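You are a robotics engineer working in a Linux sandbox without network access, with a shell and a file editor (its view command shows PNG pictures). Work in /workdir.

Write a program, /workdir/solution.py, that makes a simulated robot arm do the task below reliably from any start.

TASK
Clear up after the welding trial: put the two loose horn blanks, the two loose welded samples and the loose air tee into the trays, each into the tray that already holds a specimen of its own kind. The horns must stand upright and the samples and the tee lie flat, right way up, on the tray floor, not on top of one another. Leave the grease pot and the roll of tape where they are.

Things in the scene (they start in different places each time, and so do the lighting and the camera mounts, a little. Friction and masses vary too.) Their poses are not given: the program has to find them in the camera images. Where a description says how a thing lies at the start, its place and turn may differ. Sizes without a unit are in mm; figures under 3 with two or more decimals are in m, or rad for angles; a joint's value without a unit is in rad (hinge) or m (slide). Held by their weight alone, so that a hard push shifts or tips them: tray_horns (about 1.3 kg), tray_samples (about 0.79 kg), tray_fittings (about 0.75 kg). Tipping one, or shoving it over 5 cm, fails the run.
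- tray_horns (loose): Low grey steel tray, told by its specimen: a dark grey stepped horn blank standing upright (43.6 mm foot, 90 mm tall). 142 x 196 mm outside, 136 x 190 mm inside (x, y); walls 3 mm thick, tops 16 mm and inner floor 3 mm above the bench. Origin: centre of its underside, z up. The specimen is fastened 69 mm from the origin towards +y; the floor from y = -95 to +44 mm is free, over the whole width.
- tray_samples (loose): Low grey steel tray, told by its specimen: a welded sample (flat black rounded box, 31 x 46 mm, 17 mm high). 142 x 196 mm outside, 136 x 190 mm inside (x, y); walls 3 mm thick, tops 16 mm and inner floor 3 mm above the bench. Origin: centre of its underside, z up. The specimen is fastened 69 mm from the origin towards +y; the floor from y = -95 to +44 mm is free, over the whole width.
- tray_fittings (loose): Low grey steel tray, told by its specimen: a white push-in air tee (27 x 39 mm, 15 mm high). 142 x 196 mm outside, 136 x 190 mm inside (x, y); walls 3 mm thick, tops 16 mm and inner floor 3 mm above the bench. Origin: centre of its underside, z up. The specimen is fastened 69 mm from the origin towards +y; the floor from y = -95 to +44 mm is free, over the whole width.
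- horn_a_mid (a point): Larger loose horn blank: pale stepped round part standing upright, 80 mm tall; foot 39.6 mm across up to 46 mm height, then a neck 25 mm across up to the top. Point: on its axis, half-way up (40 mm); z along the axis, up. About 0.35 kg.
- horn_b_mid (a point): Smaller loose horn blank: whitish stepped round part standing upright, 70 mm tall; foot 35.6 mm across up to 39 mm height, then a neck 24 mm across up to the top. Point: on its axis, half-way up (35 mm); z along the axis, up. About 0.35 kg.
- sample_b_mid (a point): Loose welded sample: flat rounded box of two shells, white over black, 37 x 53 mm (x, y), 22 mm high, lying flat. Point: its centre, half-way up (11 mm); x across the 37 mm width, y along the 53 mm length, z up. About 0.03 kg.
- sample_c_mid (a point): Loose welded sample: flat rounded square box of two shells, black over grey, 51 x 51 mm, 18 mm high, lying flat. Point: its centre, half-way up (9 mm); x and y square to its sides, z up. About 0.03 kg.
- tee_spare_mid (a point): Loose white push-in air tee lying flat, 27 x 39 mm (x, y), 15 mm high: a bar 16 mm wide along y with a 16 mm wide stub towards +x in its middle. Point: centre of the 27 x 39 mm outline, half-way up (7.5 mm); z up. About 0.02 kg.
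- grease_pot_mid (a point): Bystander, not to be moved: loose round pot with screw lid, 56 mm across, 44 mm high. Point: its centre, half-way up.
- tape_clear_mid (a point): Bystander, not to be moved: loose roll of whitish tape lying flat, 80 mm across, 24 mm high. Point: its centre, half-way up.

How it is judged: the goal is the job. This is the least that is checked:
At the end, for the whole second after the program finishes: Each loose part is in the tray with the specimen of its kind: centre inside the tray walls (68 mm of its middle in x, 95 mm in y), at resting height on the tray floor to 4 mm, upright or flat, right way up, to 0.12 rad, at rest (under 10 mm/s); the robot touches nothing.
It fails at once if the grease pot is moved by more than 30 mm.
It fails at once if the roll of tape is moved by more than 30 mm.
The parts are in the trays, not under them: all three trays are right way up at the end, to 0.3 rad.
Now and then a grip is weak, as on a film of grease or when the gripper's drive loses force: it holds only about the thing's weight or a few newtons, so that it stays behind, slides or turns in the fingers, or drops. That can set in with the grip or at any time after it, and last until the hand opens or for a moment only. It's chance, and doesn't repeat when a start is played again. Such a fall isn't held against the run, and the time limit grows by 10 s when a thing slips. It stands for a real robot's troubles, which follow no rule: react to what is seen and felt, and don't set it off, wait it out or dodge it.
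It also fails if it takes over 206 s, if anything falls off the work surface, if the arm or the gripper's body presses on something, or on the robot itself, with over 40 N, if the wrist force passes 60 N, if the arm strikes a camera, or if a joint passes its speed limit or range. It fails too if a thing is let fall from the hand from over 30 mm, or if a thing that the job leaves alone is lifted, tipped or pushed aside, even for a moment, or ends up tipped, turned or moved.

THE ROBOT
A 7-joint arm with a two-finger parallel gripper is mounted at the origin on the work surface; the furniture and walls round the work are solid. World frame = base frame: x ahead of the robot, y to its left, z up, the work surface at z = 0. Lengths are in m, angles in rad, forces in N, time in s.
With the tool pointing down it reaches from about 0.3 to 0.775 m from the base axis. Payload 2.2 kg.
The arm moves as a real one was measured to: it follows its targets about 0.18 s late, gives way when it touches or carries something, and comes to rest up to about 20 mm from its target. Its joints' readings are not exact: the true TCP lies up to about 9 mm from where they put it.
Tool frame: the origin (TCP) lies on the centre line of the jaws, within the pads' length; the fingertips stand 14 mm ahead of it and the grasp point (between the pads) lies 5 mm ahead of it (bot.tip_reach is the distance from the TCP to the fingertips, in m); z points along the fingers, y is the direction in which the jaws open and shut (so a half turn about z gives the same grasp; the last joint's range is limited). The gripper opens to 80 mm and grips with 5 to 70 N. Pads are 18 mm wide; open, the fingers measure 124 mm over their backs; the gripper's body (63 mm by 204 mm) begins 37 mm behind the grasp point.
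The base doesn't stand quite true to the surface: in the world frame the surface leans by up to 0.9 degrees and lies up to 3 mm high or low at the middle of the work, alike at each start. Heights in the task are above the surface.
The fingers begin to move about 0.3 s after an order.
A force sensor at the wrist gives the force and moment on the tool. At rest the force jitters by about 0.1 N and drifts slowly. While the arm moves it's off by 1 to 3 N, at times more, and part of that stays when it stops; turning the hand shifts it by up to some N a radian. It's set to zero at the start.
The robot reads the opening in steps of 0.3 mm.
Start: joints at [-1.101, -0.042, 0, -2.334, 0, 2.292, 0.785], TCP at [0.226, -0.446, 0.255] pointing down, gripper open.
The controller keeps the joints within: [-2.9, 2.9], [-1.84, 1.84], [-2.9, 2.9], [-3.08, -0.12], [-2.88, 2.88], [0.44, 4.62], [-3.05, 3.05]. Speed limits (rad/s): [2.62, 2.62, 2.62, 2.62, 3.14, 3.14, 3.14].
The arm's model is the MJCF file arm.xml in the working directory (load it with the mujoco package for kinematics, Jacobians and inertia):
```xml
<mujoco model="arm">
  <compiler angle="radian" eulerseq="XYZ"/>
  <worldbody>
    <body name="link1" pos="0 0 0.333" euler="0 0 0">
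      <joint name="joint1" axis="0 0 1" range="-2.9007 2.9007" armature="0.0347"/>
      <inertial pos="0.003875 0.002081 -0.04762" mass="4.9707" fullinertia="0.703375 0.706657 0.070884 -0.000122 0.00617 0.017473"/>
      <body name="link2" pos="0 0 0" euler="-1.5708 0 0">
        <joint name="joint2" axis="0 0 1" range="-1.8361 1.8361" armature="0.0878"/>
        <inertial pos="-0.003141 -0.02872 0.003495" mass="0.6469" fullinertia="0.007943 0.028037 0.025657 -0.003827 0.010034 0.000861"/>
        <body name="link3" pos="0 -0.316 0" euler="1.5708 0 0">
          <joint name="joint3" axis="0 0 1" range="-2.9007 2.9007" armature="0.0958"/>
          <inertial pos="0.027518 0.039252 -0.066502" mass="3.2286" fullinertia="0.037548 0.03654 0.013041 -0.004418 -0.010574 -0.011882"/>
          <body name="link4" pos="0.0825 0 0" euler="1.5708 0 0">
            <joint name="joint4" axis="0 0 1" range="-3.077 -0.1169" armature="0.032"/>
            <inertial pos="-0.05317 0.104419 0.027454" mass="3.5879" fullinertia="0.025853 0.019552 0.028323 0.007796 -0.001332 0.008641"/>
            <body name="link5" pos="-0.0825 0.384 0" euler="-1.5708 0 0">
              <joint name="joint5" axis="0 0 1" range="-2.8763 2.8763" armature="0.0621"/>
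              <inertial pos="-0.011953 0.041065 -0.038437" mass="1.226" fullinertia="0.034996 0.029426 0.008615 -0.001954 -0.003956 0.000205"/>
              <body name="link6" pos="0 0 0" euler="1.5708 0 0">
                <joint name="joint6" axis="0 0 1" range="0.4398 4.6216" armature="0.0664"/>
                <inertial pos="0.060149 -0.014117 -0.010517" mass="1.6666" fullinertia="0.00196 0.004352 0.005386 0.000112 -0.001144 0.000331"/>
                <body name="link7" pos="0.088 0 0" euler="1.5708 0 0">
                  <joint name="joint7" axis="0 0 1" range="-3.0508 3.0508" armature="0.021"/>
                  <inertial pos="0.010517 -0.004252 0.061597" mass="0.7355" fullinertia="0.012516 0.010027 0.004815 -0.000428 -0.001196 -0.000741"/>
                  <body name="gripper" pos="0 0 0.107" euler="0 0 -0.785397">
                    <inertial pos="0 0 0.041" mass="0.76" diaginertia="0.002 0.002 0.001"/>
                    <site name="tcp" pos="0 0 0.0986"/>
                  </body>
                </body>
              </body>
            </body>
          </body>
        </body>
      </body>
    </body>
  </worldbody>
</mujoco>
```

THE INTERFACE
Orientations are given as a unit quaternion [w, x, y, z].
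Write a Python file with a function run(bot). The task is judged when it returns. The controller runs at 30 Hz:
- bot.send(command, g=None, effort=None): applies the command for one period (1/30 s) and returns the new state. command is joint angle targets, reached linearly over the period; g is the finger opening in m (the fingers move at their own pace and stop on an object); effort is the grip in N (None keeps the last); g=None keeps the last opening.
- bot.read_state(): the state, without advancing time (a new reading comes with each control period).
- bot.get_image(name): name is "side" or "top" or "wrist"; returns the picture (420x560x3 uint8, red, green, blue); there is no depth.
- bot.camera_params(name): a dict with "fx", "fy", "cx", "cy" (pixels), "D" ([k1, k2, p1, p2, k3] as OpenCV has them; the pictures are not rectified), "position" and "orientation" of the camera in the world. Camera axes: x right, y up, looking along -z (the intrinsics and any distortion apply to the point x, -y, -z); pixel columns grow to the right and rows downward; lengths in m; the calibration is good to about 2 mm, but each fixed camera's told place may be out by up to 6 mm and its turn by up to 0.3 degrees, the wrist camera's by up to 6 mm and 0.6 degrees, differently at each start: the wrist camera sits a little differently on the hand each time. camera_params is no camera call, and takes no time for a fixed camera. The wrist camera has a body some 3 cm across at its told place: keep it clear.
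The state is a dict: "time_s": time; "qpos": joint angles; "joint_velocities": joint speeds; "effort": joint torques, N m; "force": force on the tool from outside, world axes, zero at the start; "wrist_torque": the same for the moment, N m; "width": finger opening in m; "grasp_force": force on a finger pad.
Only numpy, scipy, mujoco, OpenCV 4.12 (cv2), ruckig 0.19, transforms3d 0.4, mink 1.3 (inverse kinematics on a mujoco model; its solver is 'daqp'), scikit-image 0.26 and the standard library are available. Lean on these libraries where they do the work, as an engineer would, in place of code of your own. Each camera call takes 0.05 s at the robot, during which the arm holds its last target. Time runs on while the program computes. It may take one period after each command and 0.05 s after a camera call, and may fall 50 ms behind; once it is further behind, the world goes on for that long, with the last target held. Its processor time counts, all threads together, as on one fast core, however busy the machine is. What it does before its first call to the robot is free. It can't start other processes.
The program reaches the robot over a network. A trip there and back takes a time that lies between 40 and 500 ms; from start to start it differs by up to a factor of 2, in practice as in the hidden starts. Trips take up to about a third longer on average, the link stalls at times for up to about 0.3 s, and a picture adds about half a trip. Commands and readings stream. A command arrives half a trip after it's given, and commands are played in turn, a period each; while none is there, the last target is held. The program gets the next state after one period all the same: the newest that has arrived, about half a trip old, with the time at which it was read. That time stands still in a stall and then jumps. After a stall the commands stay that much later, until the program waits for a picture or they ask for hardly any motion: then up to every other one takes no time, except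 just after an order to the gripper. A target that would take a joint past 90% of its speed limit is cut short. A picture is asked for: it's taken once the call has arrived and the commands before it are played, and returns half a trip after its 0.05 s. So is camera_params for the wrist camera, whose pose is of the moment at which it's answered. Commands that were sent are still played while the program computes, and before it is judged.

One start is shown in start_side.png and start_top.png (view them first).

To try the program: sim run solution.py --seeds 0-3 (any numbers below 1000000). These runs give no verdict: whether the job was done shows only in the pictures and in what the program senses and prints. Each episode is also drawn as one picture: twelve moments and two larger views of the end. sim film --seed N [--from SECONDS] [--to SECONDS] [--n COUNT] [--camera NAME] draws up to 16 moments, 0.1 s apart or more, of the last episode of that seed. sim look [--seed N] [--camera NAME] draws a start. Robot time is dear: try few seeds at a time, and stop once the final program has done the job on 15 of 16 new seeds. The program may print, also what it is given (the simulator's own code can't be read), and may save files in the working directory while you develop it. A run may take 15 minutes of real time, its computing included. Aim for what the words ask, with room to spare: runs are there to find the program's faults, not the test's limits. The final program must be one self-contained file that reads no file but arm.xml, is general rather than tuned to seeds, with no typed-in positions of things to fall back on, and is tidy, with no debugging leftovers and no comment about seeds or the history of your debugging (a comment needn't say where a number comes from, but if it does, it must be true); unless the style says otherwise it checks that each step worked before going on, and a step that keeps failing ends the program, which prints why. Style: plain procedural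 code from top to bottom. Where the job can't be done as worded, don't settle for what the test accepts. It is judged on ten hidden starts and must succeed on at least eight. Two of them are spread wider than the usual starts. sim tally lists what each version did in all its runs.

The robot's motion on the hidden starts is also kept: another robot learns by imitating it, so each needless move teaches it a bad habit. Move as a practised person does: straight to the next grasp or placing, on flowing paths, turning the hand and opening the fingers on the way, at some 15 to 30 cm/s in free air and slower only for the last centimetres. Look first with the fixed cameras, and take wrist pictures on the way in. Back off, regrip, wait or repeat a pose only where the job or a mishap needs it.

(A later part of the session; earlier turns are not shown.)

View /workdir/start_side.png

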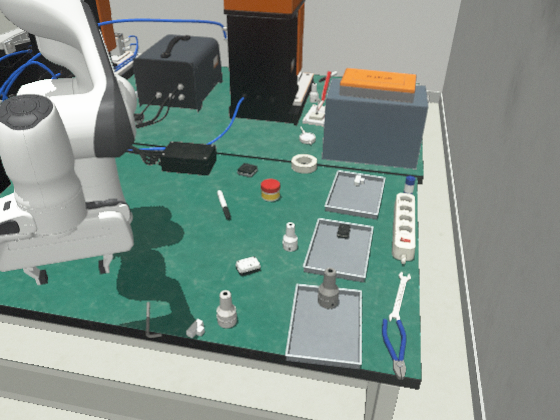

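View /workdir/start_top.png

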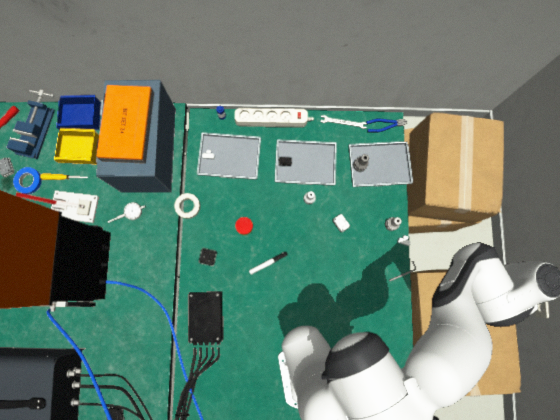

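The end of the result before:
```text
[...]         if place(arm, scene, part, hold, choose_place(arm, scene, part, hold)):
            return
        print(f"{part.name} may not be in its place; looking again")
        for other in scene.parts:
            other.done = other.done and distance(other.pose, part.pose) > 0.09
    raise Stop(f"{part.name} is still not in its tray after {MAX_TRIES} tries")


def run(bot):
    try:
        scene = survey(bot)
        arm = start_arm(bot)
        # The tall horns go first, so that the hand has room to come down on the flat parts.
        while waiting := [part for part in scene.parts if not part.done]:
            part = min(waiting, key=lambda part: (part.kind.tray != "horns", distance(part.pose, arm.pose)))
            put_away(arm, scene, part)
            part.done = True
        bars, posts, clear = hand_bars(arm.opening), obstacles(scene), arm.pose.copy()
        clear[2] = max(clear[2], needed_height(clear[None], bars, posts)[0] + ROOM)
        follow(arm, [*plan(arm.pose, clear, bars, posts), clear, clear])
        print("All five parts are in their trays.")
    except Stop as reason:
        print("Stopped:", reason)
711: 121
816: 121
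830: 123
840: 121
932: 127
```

```bash
cd /workdir && cat -n solution.py | sed -n 1,530p
```

```bash
cd /workdir && cat -n solution.py | sed -n 531,1060p
```

```text
     1	"""Clear up after the welding trial: each loose part goes into the tray with its kind of specimen.
     2	
     3	The fixed cameras give the layout. Each part is then measured by the wrist camera on the way in,
     4	gripped, carried low and set down by touch. A part that slips is looked for and picked up again.
     5	Lengths are in m unless multiplied by MM or said to be in mm.
     6	"""
     7	import itertools
     8	from types import SimpleNamespace as Record
     9	
    10	import cv2
    11	import mink
    12	import mujoco
    13	import numpy as np
    14	import ruckig
    15	from scipy.optimize import linear_sum_assignment
    16	from scipy.spatial.transform import Rotation
    17	
    18	cv2.setNumThreads(1)
    19	MM = 1e-3
    20	PERIOD = 1 / 30
    21	SPEED = 0.27
    22	CREEP = 0.03
    23	
    24	
    25	class Stop(Exception):
    26	    """The job cannot go on; the message says why."""
    27	
    28	
    29	# ------------------------------------------------------------------ the things
    30	# A thing's pose is [x, y, z, yaw] of the middle of its underside. For the cameras it has a shape,
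    31	# a list of convex solids given by their vertices; a level ring among them is a mark on its top.
    32	# For keeping clear of it, it has posts: rows of [x, y, radius, top].
    33	
    34	
    35	def ring(size_x, size_y, corner, z, x=0.0):
    36	    """Vertices of a level rounded rectangle, from sizes in mm."""
    37	    angles = np.concatenate([np.linspace(0, np.pi / 2, 6) + k * np.pi / 2 for k in range(4)])
    38	    centres = np.repeat([[1, 1], [-1, 1], [-1, -1], [1, -1]], 6, axis=0) * [size_x / 2 - corner, size_y / 2 - corner]
    39	    xy = centres + [x, 0] + corner * np.c_[np.cos(angles), np.sin(angles)]
    40	    return np.c_[xy, np.full(len(xy), z)] * MM
    41	
    42	
    43	def block(size_x, size_y, height, corner, draft, x=0.0):
    44	    """Vertices of a rounded box that narrows by the draft to its top and bottom, from sizes in mm."""
    45	    levels = ((0.8 * draft, 0), (0, 0.4 * height), (0, 0.55 * height), (draft, height))
    46	    return np.vstack([ring(size_x - 2 * inset, size_y - 2 * inset, corner - inset, z, x) for inset, z in levels])
    47	
    48	
    49	def lathe(*levels):
    50	    """Vertices of a round solid, from (diameter, height) pairs in mm."""
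    51	    return np.vstack([ring(d, d, d / 2, z) for d, z in levels])
    52	
    53	
    54	def grip(yaw, span, depth, x=0.0, height=18.5, tilt=0.0, lift=17, aside=0):
    55	    """A way to hold a part, from sizes in mm: the hand's pose on it as it lies and as it is set
    56	    down, the part's size across and along the pads, and how far it is lifted straight up. A grip
    57	    that is moved aside along the pads is for tight spots."""
    58	    hand = np.array([(x + aside * np.cos(yaw)) * MM, aside * np.sin(yaw) * MM, height * MM, yaw, tilt])
    59	    return Record(hand=hand, setting=hand, span=span * MM, depth=(depth + 2 * abs(aside)) * MM, lift=lift * MM,
    60	                  off_centre=bool(aside))
    61	
    62	
    63	def horn(foot, shoulder, neck, height, tone=0.8):
    64	    """An upright horn; the neck tapers a little, and its size is given where it is gripped."""
    65	    shape = [lathe((foot, 0), (foot + 1.4, shoulder / 2), (foot + 1.4, shoulder - 12.5), (foot - 9, shoulder - 5.5)),
    66	             lathe((neck + 2.4, shoulder - 5.5), (neck - 0.8, height - 1.2), (neck - 3.7, height))]
    67	    posts = np.array([[0, 0, foot / 2, shoulder], [0, 0, neck / 2 + 1, height]]) * MM
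    68	    grips = [grip(yaw, neck, foot, height=shoulder + 19, lift=30) for yaw in np.arange(0, 2 * np.pi, np.pi / 8)]
    69	    kind = Record(tray="horns", shape=shape + [lathe((0.385 * neck, height))], posts=posts, grips=grips, period=0,
    70	                  tone=tone, effort=50, weight=3.4, speed=0.21)
    71	
    72	    # Toppled, it rests on its shoulder and on the tip of its neck, which points towards +x. It is
    73	    # taken by the foot and laid in the open, in the plane of the arm; there it is gripped at a
    74	    # slant and turned upright.
    75	    pitch = np.arctan2((foot - neck + 2) / 2, height - shoulder + 12.5)
    76	    tipped = [Rotation.from_euler("y", np.pi / 2 + pitch).apply(solid - [0, 0, height / 2 * MM]) for solid in shape]
    77	    slant, along = np.pi / 4 + pitch / 2, shoulder + 17
    78	    slanted = grip(np.pi, neck + 1, foot, along - height / 2, 20, -slant, lift=70)
    79	    slanted.setting = np.array([0, 0, along * MM, 0, slant])
    80	    level = [grip(yaw, foot - 1.5, height + 30, x - height / 2, foot / 2 + 8)
    81	             for yaw in (0, np.pi) for x in (shoulder - 20, 14)]
    82	    lying = {"shape": [solid - [0, 0, np.vstack(tipped)[:, 2].min()] for solid in tipped],
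    83	             "posts": np.array([[-height / 2 + 16, 0, foot / 2, foot + 4], [-4, 0, foot / 2 - 2, foot],
    84	                                [height / 2 - 11, 0, neck / 2, neck + 4]]) * MM,
    85	             "grips": level, "slanted": slanted, "period": 2 * np.pi, "effort": 70}
    86	    kind.toppled = Record(**vars(kind) | lying)
    87	    return kind
    88	
    89	
    90	def flat_part(tray, shape, size, period, tone, x=0.0):
    91	    """A flat part; x is where it is gripped over its length."""
    92	    size_x, size_y, height = size
    93	    posts = np.array([[i * (size_x / 2 - 8), j * (size_y / 2 - 8), 8, height]
    94	                      for i in (-1, 0, 1) for j in (-1, 0, 1)]) * MM
    95	    grips = [grip(yaw, size_x, size_y, aside=aside) for yaw in (-np.pi / 2, np.pi / 2) for aside in (0, -6, 6)]
    96	    grips += [grip(yaw, size_y, size_x + 2 * abs(x), x, aside=aside) for yaw in (0, np.pi) for aside in (0, -6, 6)]
    97	    return Record(tray=tray, shape=shape, posts=posts, grips=grips, period=period, tone=tone, effort=25,
    98	                  weight=0.3, speed=SPEED, toppled=None)
    99	
   100	
   101	TEE_SHAPE = [block(16, 39, 15, 2, 0.7, x=-5.5), block(26, 16, 15, 2, 0.7, x=0.5)]
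   102	KINDS = {
   103	    "horn_a": horn(39.6, 46, 23.3, 80),
   104	    "horn_b": horn(35.6, 39, 21, 70),
   105	    "sample_b": flat_part("samples", [block(36.6, 52.6, 22, 7.2, 2.3)], (37, 53, 22), np.pi, 0.95),
   106	    "sample_c": flat_part("samples", [block(50.6, 50.6, 18, 7.6, 3)], (51, 51, 18), np.pi / 2, 0.4),
   107	    "tee": flat_part("fittings", TEE_SHAPE, (27, 39, 15), 2 * np.pi, 0.95, x=-5.5),
   108	}
   109	SPECIMENS = {
   110	    "horns": horn(43.6, 52, 26, 90, tone=0.55),
   111	    "samples": flat_part("samples", [block(31, 46, 17, 6, 2)], (31, 46, 17), np.pi, 0.35),
   112	    "fittings": KINDS["tee"],
   113	}
   114	TRAY_SHAPE = [block(142, 196, 16, 1, 0)]
   115	TRAY_HALF = np.array([71, 98]) * MM
   116	TRAY_FLOOR = 3 * MM
   117	TRAY_POSTS = np.array([[x, y, 1.5, 16] for x in (-69.5, 69.5) for y in np.linspace(-96.5, 96.5, 21)]
   118	                      + [[x, y, 1.5, 16] for y in (-96.5, 96.5) for x in np.linspace(-60, 60, 13)]) * MM
   119	SPECIMEN_SPOT = np.array([0, 69 * MM, TRAY_FLOOR])
   120	
   121	# Limits of the work cell, which the hand keeps inside: fittings line the back of the bench, and
   122	# equipment stands along its left side. No detour is made near the open right edge.
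   123	RIGHT_LIMIT = -0.25
   124	CELL_LIMITS = np.array([[0.78, y, 0.01, 0.07] for y in np.arange(-0.02, 0.36, 0.02)]
   125	                       + [[x, 0.47, 0.01, 0.20] for x in np.arange(0.52, 0.80, 0.02)]
   126	                       + [[0.19, y, 0.01, 0.05] for y in np.arange(0.26, 0.42, 0.02)])
   127	
   128	
   129	def turn(yaw):
   130	    c, s = np.cos(yaw), np.sin(yaw)
   131	    return np.array([[c, -s, 0], [s, c, 0], [0, 0, 1]])
   132	
   133	
   134	def to_world(pose, points):
   135	    return np.asarray(points) @ turn(pose[3]).T + pose[:3]
   136	
   137	
   138	def to_local(pose, xy):
   139	    return (xy - pose[:2]) @ turn(pose[3])[:2, :2]
   140	
   141	
   142	def distance(pose, other):
   143	    return np.linalg.norm(pose[:2] - other[:2])
   144	
   145	
   146	def posts_at(pose, posts):
   147	    moved = to_world(pose, posts[:, [0, 1, 3]])
   148	    return np.c_[moved[:, :2], posts[:, 2], moved[:, 2]]
   149	
   150	
   151	def specimen_pose(tray):
   152	    return np.r_[to_world(tray, SPECIMEN_SPOT), tray[3]]
   153	
   154	
   155	def box_distance(xy, half):
   156	    """Signed distance of points from a centred rectangle."""
   157	    x, y = np.moveaxis(np.abs(xy) - half, -1, 0)
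   158	    return np.hypot(np.maximum(x, 0), np.maximum(y, 0)) + np.minimum(np.maximum(x, y), 0)
   159	
   160	
   161	# ------------------------------------------------------------------ fitting shapes to pictures
   162	
   163	# Coarse and fine blur in pixels, the faintest step in brightness that counts, and the extra weight
   164	# of an edge against the mat.
   165	FIXED_EDGES = Record(blurs=(1.0, 0.7), faint=0.03, mat_weight=1.0)
   166	WRIST_EDGES = Record(blurs=(2.5, 1.2), faint=0.012, mat_weight=0.5)
   167	
   168	
   169	def edge_field(channel, blur, floor):
   170	    """Image gradient, scaled so that every clear edge peaks near 1 whatever its contrast."""
   171	    smooth = cv2.GaussianBlur(channel, None, blur)
   172	    gx, gy = (cv2.Sobel(smooth, cv2.CV_32F, dx, 1 - dx, scale=blur / 3) for dx in (1, 0))
   173	    window = np.ones((2 * int(2 * blur) + 1,) * 2, np.uint8)
   174	    peak = cv2.dilate(cv2.magnitude(gx, gy), window) + floor
   175	    return [gx / peak, gy / peak]
   176	
   177	
   178	def make_view(image, lens, position, rotation, tuning):
   179	    """A picture with its camera pose, its mask of the green mat, and its coarse and fine edges."""
   180	    red, green, _ = cv2.split(image.astype(np.float32))
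   181	    tint = (green - red) / (green + red + 20)
   182	    greenish = tint[::4, ::4][tint[::4, ::4] > 0.1]
   183	    mat = np.clip((tint / (float(np.median(greenish)) if greenish.size else 0.3) - 0.2) / 0.5, 0, 1)
   184	    light = np.sqrt((red + green) / 510)
   185	    edges = [cv2.merge(edge_field(mat, blur, 0.2) + edge_field(light, blur, tuning.faint)) for blur in tuning.blurs]
   186	    return Record(image=image, lens=lens, position=np.array(position), rotation=rotation,
   187	                  mat=mat, light=light, edges=edges, mat_weight=tuning.mat_weight)
   188	
   189	
   190	def camera_axes(lens):
   191	    """Camera rotation with x right, y down and z ahead."""
   192	    return Rotation.from_quat(np.roll(lens["orientation"], -1)).as_matrix() * [1, -1, -1]
   193	
   194	
   195	def project(view, points):
   196	    lens = view.lens
   197	    local = (points - view.position) @ view.rotation
   198	    xy = local[..., :2] / np.maximum(local[..., 2:], 0.01)
   199	    k1, k2, _, _, k3 = lens["D"]
   200	    r2 = np.minimum((xy ** 2).sum(-1, keepdims=True), 2.0)
   201	    return xy * (1 + r2 * (k1 + r2 * (k2 + r2 * k3))) * [lens["fx"], lens["fy"]] + [lens["cx"], lens["cy"]]
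   202	
   203	
   204	def sample(image, pixels):
   205	    return cv2.remap(image, pixels.astype(np.float32), None, cv2.INTER_LINEAR)
   206	
   207	
   208	def outline(view, shape, pose):
   209	    """Points on the silhouette and the marks of a shape, and their outward normals in the picture."""
   210	    pieces = []
   211	    for solid in shape:
   212	        corners = to_world(pose, solid)
   213	        pixels = project(view, corners)
   214	        hull = cv2.convexHull(pixels.astype(np.float32), returnPoints=False)[:, 0]
   215	        hull = np.append(hull, hull[0])
   216	        sides = np.diff(pixels[hull], axis=0)
   217	        lengths = np.hypot(*sides.T) + 1e-9
   218	        normals = sides[:, ::-1] * [1, -1] / lengths[:, None]
   219	        is_mark = np.ptp(solid[:, 2]) == 0
   220	        along = np.interp(np.linspace(0, lengths.sum(), 14 if is_mark else 48, endpoint=False),
   221	                          np.r_[0, lengths.cumsum()], np.arange(len(hull)))
   222	        side = along.astype(int)
   223	        share = (along - side)[:, None]
   224	        points = corners[hull[side]] * (1 - share) + corners[hull[side + 1]] * share
   225	        pieces.append(Record(rim=np.c_[points, normals[side]], normals=normals, is_mark=is_mark,
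   226	                             offsets=(normals * pixels[hull[:-1]]).sum(1)))
   227	    for piece, other in itertools.permutations([piece for piece in pieces if not piece.is_mark], 2):
   228	        outside = (project(view, piece.rim[:, :3]) @ other.normals.T - other.offsets).max(1) > 0
   229	        piece.rim = piece.rim[outside]
   230	    rim = np.vstack([piece.rim for piece in pieces])
   231	    return rim[:, :3], rim[:, 3:].astype(np.float32)
   232	
   233	
   234	def silhouette(view, shape, pose):
   235	    mask = np.zeros(view.mat.shape, np.uint8)
   236	    for solid in shape:
   237	        cv2.fillConvexPoly(mask, cv2.convexHull(project(view, to_world(pose, solid)).round().astype(np.int32)), 1)
   238	    return mask
   239	
   240	
   241	def edge_strength(view, scale, pixels, normals):
   242	    """How clearly an edge runs along outline points; it counts for more where the mat begins."""
   243	    edges = sample(view.edges[scale], pixels)
   244	    to_mat, shade = (edges[..., k] * normals[:, 0] + edges[..., k + 1] * normals[:, 1] for k in (0, 2))
   245	    to_mat, shade = to_mat * np.abs(to_mat), shade * shade
   246	    return np.maximum(to_mat, shade) + view.mat_weight * np.maximum(to_mat, 0)
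   247	
   248	
   249	def best_move(views, shape, pose, moves, scale):
   250	    """Of the poses pose + moves, the one whose silhouette lies best on the edges, and its score."""
   251	    scores = np.zeros(len(moves))
   252	    for view in views:
   253	        points, normals = outline(view, shape, pose)
   254	        pixels = project(view, points)
   255	        swing = (points - pose[:3])[:, [1, 0, 2]] * [-1, 1, 0]
   256	        slopes = np.array([project(view, points + MM * way) - pixels for way in (*np.eye(3), swing)]) / MM
   257	        moved = pixels + (moves @ slopes.reshape(4, -1)).reshape(len(moves), -1, 2)
   258	        scores += edge_strength(view, scale, moved, normals).mean(1)
   259	    best = scores.argmax()
   260	    return pose + moves[best], scores[best] / len(views)
   261	
   262	
   263	def lattice(spans, counts):
   264	    axes = [np.linspace(-span, span, n) if span else [0.0] for span, n in zip(spans, np.broadcast_to(counts, 4))]
   265	    return np.stack(np.meshgrid(*axes), -1).reshape(-1, 4)
   266	
   267	
   268	def search(views, shape, pose, reach, step, yaws, rise=0.0):
   269	    """Coarse fit over the given yaws and the places within reach of the pose."""
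   270	    across = 2 * round(reach / step) + 1
   271	    moves = lattice([reach, reach, rise, 0], [across, across, 3, 1])
   272	    return max((best_move(views, shape, np.r_[pose[:3], yaw], moves, 0) for yaw in yaws), key=lambda fit: fit[1])
   273	
   274	
   275	def refine(views, shape, pose, spans):
   276	    """Fine fit on ever smaller lattices; the spans say how far x, y, z and yaw may move at first.
   277	    Changes of height run along the first view's line of sight."""
   278	    sight = pose[:3] - views[0].position
   279	    moves = lattice(spans, 5)
   280	    moves[:, :2] += np.outer(moves[:, 2], sight[:2] / sight[2])
   281	    for scale, shrink in ((0, 1), (1, 0.5), (1, 0.25), (1, 0.12)):
   282	        pose, score = best_move(views, shape, pose, moves * shrink, scale)
   283	    return pose, score
   284	
   285	
   286	def support(view, shape, pose):
   287	    """The share of a silhouette that lies on an edge in the picture."""
   288	    points, normals = outline(view, shape, pose)
   289	    pixels = project(view, points) + np.linspace(-1, 1, 3)[:, None, None] * normals
   290	    return (edge_strength(view, 1, pixels, normals).max(0) > 0.2).mean()
   291	
   292	
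   293	def tone_error(view, kind, pose):
   294	    """How far the brightness in the middle of a thing is from that of its kind."""
   295	    spots = to_world(pose, lattice([5 * MM, 5 * MM, 0, 0], 3)[:, :3] + [0, 0, 15 * MM])
   296	    return abs(np.median(sample(view.light, project(view, spots)[None])) - kind.tone)
   297	
   298	
   299	def all_yaws(kind, step):
   300	    return np.arange(0, kind.period, step) if kind.period else [0.0]
   301	
   302	
   303	# ------------------------------------------------------------------ the layout, from the fixed cameras
   304	
   305	GRID = 4 * MM
   306	BENCH = np.stack(np.meshgrid(np.arange(0.20, 0.80, GRID), np.arange(-0.42, 0.52, GRID), indexing="ij"), -1)
   307	BENCH_MIDDLE = np.array([0.5, 0.0])
   308	PLANE_DOUBT = np.array([12 * MM, 0.010, 0.012])  # how far a plane's value and its slopes may be from zero
   309	PLANE_NOISE = 2 * MM
   310	KERNEL = np.stack(np.meshgrid(*[np.arange(-35, 36) * GRID] * 2, indexing="ij"), -1)
   311	KERNEL_RADIUS = np.linalg.norm(KERNEL, axis=-1)
   312	
   313	
   314	def bench_map(view, image, height):
   315	    """A picture redrawn on the grid of the bench, as if all it shows lay at the given height."""
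   316	    return sample(image, project(view, np.dstack([BENCH, np.full(BENCH.shape[:2], height)])))
   317	
   318	
   319	def match(mask, inside, around):
   320	    """The mean of a mask inside a figure less its mean around it, for each place on the bench."""
   321	    kernel = inside / inside.sum() - around / around.sum()
   322	    return cv2.filter2D(mask.astype(np.float32), -1, kernel, borderType=cv2.BORDER_CONSTANT)
   323	
   324	
   325	def peaks(response, count=1, spacing=0.0):
   326	    """Grid cells of the highest peaks that lie at least the spacing apart."""
   327	    response, cells = response.copy(), []
   328	    for _ in range(count):
   329	        cells.append(np.unravel_index(response.argmax(), response.shape))
   330	        response[np.linalg.norm(BENCH - BENCH[cells[-1]], axis=-1) < spacing] = -np.inf
   331	    return cells
   332	
   333	
   334	def find_trays(top):
   335	    """Poses of the three grey rectangles, each but for a half turn."""
   336	    red, green, _ = cv2.split(bench_map(top, top.image, 10 * MM).astype(np.float32))
   337	    grey = (np.abs(red - green) < 0.08 * (red + green)) & (green > 50)
   338	    yaws = np.arange(-np.pi / 2, np.pi / 2, 0.1)
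   339	    depths = (box_distance(KERNEL @ turn(yaw)[:2, :2], TRAY_HALF) for yaw in yaws)
   340	    responses = np.array([match(grey, depth < 0, (depth > 0) & (depth < 12 * MM)) for depth in depths])
   341	    poses = []
   342	    for cell in peaks(responses.max(0), 3, 0.14):
   343	        near = yaws[responses[:, cell[0], cell[1]].argmax()] + np.linspace(-0.12, 0.12, 7)
   344	        pose, _ = search([top], TRAY_SHAPE, np.r_[BENCH[cell], 0, 0], 12 * MM, 3 * MM, near)
   345	        pose, score = refine([top], TRAY_SHAPE, pose, [3 * MM, 3 * MM, 0, 0.03])
   346	        if score < 0.45:
   347	            raise Stop("the top camera does not show three trays")
   348	        poses.append(pose)
   349	    return poses
   350	
   351	
   352	def align_side_camera(side, trays):
   353	    """Move the side camera so that it sees the trays where the top camera does."""
   354	    offsets = []
   355	    for tray in trays:
   356	        seen, _ = search([side], TRAY_SHAPE, tray, 27 * MM, 3 * MM, [tray[3]])
   357	        seen, _ = refine([side], TRAY_SHAPE, seen, [3 * MM, 3 * MM, 0, 0])
   358	        offsets.append(tray[:3] - seen[:3])
   359	    side.position += np.median(offsets, 0)
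   360	
   361	
   362	def name_trays(top, side, trays):
   363	    """Tray poses by the kind of specimen, turned so that the specimen lies towards +y."""
   364	    scores, poses = np.full((3, 3), -np.inf), {}
   365	    for (i, tray), (j, kind), flip in itertools.product(enumerate(trays), enumerate(SPECIMENS.values()), (0, np.pi)):
   366	        pose = tray + [0, 0, 0, flip]
   367	        spot = specimen_pose(pose)
   368	        score = sum(search([view], kind.shape, spot, 6 * MM, 1.5 * MM, [spot[3]])[1] for view in (top, side))
   369	        score -= tone_error(top, kind, spot)
   370	        if score > scores[i, j]:
   371	            scores[i, j], poses[i, j] = score, pose
   372	    return {list(SPECIMENS)[j]: poses[i, j] for i, j in zip(*linear_sum_assignment(-scores))}
   373	
   374	
   375	def find_bystanders(top):
   376	    """Posts for the grease pot, found by its red lid, and for the pale ring of the tape."""
   377	    radius = KERNEL_RADIUS
   378	    red, green, _ = cv2.split(bench_map(top, top.image, 44 * MM).astype(np.float32))
   379	    lid = match(red > 1.6 * green + 20, radius < 27 * MM, abs(radius - 36 * MM) < GRID)
   380	    roll = match(bench_map(top, top.light * (1 - top.mat), 24 * MM), abs(radius - 32 * MM) < 6 * MM,
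   381	                 (radius < 18 * MM) | (abs(radius - 48 * MM) < GRID))
   382	    return np.array([[*BENCH[peaks(lid)[0]], 30 * MM, 44 * MM], [*BENCH[peaks(roll)[0]], 42 * MM, 24 * MM]])
   383	
   384	
   385	def find_parts(top, side, trays, bystanders):
   386	    """The loose parts: each kind is tried on each spot where both cameras miss the mat."""
   387	    solid = np.minimum(*(1 - bench_map(view, view.mat, 12 * MM) for view in (top, side)))
   388	    for tray in trays.values():
   389	        solid[box_distance(to_local(tray, BENCH), TRAY_HALF) < 6 * MM] = 0
   390	    for x, y, radius, _ in bystanders:
   391	        solid[np.linalg.norm(BENCH - [x, y], axis=-1) < radius + 4 * MM] = 0
   392	    blobs = match(solid, KERNEL_RADIUS < 15 * MM, abs(KERNEL_RADIUS - 37 * MM) < GRID)
   393	    blobs[BENCH[..., 0] > max(tray[0] for tray in trays.values()) + 0.05] = 0
   394	    spots = [np.r_[BENCH[cell], 0, 0] for cell in peaks(blobs, 8, 45 * MM)]
   395	    fits = [[search([top, side], kind.shape, spot, 9 * MM, 3 * MM, all_yaws(kind, 0.35), 4 * MM) for spot in spots]
   396	            for kind in KINDS.values()]
   397	    scores = np.array([[score - 0.5 * tone_error(top, kind, pose) for pose, score in row]
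   398	                       for kind, row in zip(KINDS.values(), fits)])
   399	    parts = []
   400	    for (name, kind), row, j in zip(KINDS.items(), fits, linear_sum_assignment(-scores)[1]):
   401	        pose, score = refine([top, side], kind.shape, row[j][0], [2 * MM, 2 * MM, 2 * MM, 0.2 * bool(kind.period)])
   402	        if score < 0.35:
   403	            raise Stop(f"the fixed cameras do not show {name}")
   404	        parts.append(Record(name=name, kind=kind, pose=pose * [1, 1, 0, 1], measured=False, done=False, failed=[]))
   405	    return parts
   406	
   407	
   408	def fixed_view(bot, name):
   409	    image, lens = bot.get_image(name), bot.camera_params(name)
   410	    return make_view(image, lens, lens["position"], camera_axes(lens), FIXED_EDGES)
   411	
   412	
   413	def survey(bot):
   414	    top, side = fixed_view(bot, "top"), fixed_view(bot, "side")
   415	    rectangles = find_trays(top)
   416	    align_side_camera(side, rectangles)
   417	    trays = name_trays(top, side, rectangles)
   418	    bystanders = find_bystanders(top)
   419	    return Record(views={"top": top, "side": side}, trays=trays, bystanders=bystanders,
   420	                  parts=find_parts(top, side, trays, bystanders),
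   421	                  heights=[], bench=np.zeros(3), offsets=[], warp=np.zeros((3, 2)))
   422	
   423	
   424	def plane_terms(xy):
   425	    return np.r_[1, xy - BENCH_MIDDLE]
   426	
   427	
   428	def fit_plane(rows):
   429	    """Value and slopes over the bench from rows of [plane terms, measurements] / noise, held near zero."""
   430	    rows = np.array(rows)
   431	    return np.linalg.solve(rows[:, :3].T @ rows[:, :3] + np.diag(PLANE_DOUBT ** -2), rows[:, :3].T @ rows[:, 3:])
   432	
   433	
   434	def bench_height(scene, xy):
   435	    return plane_terms(xy) @ scene.bench
   436	
   437	
   438	def rough_poses(scene):
   439	    """The poses that only the fixed cameras have given."""
   440	    return [*scene.trays.values(), *(part.pose for part in scene.parts if not part.measured)]
   441	
   442	
   443	def note_height(scene, xy, z):
   444	    """Refit the plane of the bench, as the arm's readings have it, with one more measured height."""
   445	    scene.heights.append(np.r_[plane_terms(xy), z] / PLANE_NOISE)
   446	    scene.bench = fit_plane(scene.heights)[:, 0]
   447	    for pose in rough_poses(scene):
   448	        pose[2] = bench_height(scene, pose[:2])
   449	
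   450	
   451	def note_offset(scene, xy, offset):
   452	    """Correct the layout by how far a close-up puts a part from where it was expected."""
   453	    scene.offsets.append(np.r_[plane_terms(xy), offset + plane_terms(xy) @ scene.warp] / PLANE_NOISE)
   454	    before, scene.warp = scene.warp, fit_plane(scene.offsets)
   455	    for pose in [*rough_poses(scene), *scene.bystanders]:
   456	        pose[:2] += plane_terms(pose[:2]) @ (scene.warp - before)
   457	
   458	
   459	def to_trays(scene, xy):
   460	    """The distance to the nearest tray; negative inside one."""
   461	    return np.min([box_distance(to_local(tray, xy), TRAY_HALF) for tray in scene.trays.values()], 0)
   462	
   463	
   464	def floor_height(scene, xy):
   465	    """The height of the bench or, inside a tray, of its floor."""
   466	    return bench_height(scene, xy) + TRAY_FLOOR * (to_trays(scene, xy) < 0)
   467	
   468	
   469	def is_toppled(part):
   470	    return part.kind is not KINDS[part.name]
   471	
   472	
   473	def obstacles(scene, but=None):
   474	    """Posts for everything on the bench but one part."""
   475	    posts = [CELL_LIMITS] + [post + [0, 0, 0, bench_height(scene, post[:2])] for post in scene.bystanders]
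   476	    for name, tray in scene.trays.items():
   477	        posts += [posts_at(tray, TRAY_POSTS), posts_at(specimen_pose(tray), SPECIMENS[name].posts)]
   478	    return np.vstack(posts + [posts_at(part.pose, part.kind.posts) for part in scene.parts if part is not but])
   479	
   480	
   481	def find_stray(bot, scene, part):
   482	    """Find a part that has strayed, upright or toppled, by what has changed since the survey."""
   483	    terms = plane_terms(part.pose[:2])
   484	    views, changes = [], []
   485	    for name, before in scene.views.items():
   486	        view = fixed_view(bot, name)
   487	        view.position = before.position + np.r_[terms @ scene.warp, terms @ scene.bench]
   488	        difference = cv2.absdiff(*(cv2.GaussianBlur(image, None, 0.8) for image in (view.image, before.image)))
   489	        change = (difference.max(2) > 14) & (view.mat < 0.5)
   490	        if not part.measured:
   491	            change = view.mat < 0.5
   492	        for other in scene.parts:
   493	            if other.measured and other is not part:
   494	                change &= cv2.dilate(silhouette(view, other.kind.shape, other.pose), np.ones((5, 5), np.uint8)) == 0
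   495	        views.append(view)
   496	        changes.append(change.astype(np.float32))
   497	
   498	    def agreement(kind, pose):
   499	        shares = []
   500	        for view, change in zip(views, changes):
   501	            mask = silhouette(view, kind.shape, pose)
   502	            around = cv2.dilate(mask, np.ones((13, 13), np.uint8)) > mask
   503	            shares.append(change[mask > 0].sum() / (mask.sum() + change[around].sum() + 1))
   504	        return np.mean(shares)
   505	
   506	    changed = sum(bench_map(view, change, terms @ scene.bench + 15 * MM) for view, change in zip(views, changes))
   507	    blobs = match(changed, KERNEL_RADIUS < 15 * MM, abs(KERNEL_RADIUS - 60 * MM) < GRID)
   508	    blobs -= np.linalg.norm(BENCH - part.pose[:2], axis=-1) * (3 if part.measured else 30)
   509	    fits = []
   510	    for cell, kind in itertools.product(peaks(blobs, 4, 20 * MM), (KINDS[part.name], KINDS[part.name].toppled)):
   511	        if kind:
   512	            spot = np.r_[BENCH[cell], floor_height(scene, BENCH[cell]) + 2 * MM, 0]
   513	            for yaw in all_yaws(kind, 0.26):
   514	                pose, score = search(views, kind.shape, spot, 21 * MM, 3 * MM, [yaw], 4 * MM)
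   515	                fits.append((0.5 * score + agreement(kind, pose), kind, pose))
   516	    _, kind, pose = max(fits, key=lambda fit: fit[0])
   517	    pose, _ = refine(views, kind.shape, pose, [2 * MM, 2 * MM, 2 * MM, 0.15 * bool(kind.period)])
   518	    if agreement(kind, pose) < 0.3:
   519	        raise Stop(f"{part.name} is lost from sight")
   520	    part.kind, part.pose, part.failed = kind, np.r_[pose[:2], floor_height(scene, pose[:2]), pose[3]], []
   521	
   522	
   523	# ------------------------------------------------------------------ the arm
   524	# A hand pose is [x, y, z, yaw, tilt] of the TCP; the tilt is about the line of the jaws.
   525	
   526	MODEL = mujoco.MjModel.from_xml_path("arm.xml")
   527	DATA = mujoco.MjData(MODEL)
   528	
   529	# The arm's compliance and joint friction, fitted to its logged motion.
   530	JOINT_STIFFNESS = np.diag([40, 30, 50, 25, 35, 25, 10])
```

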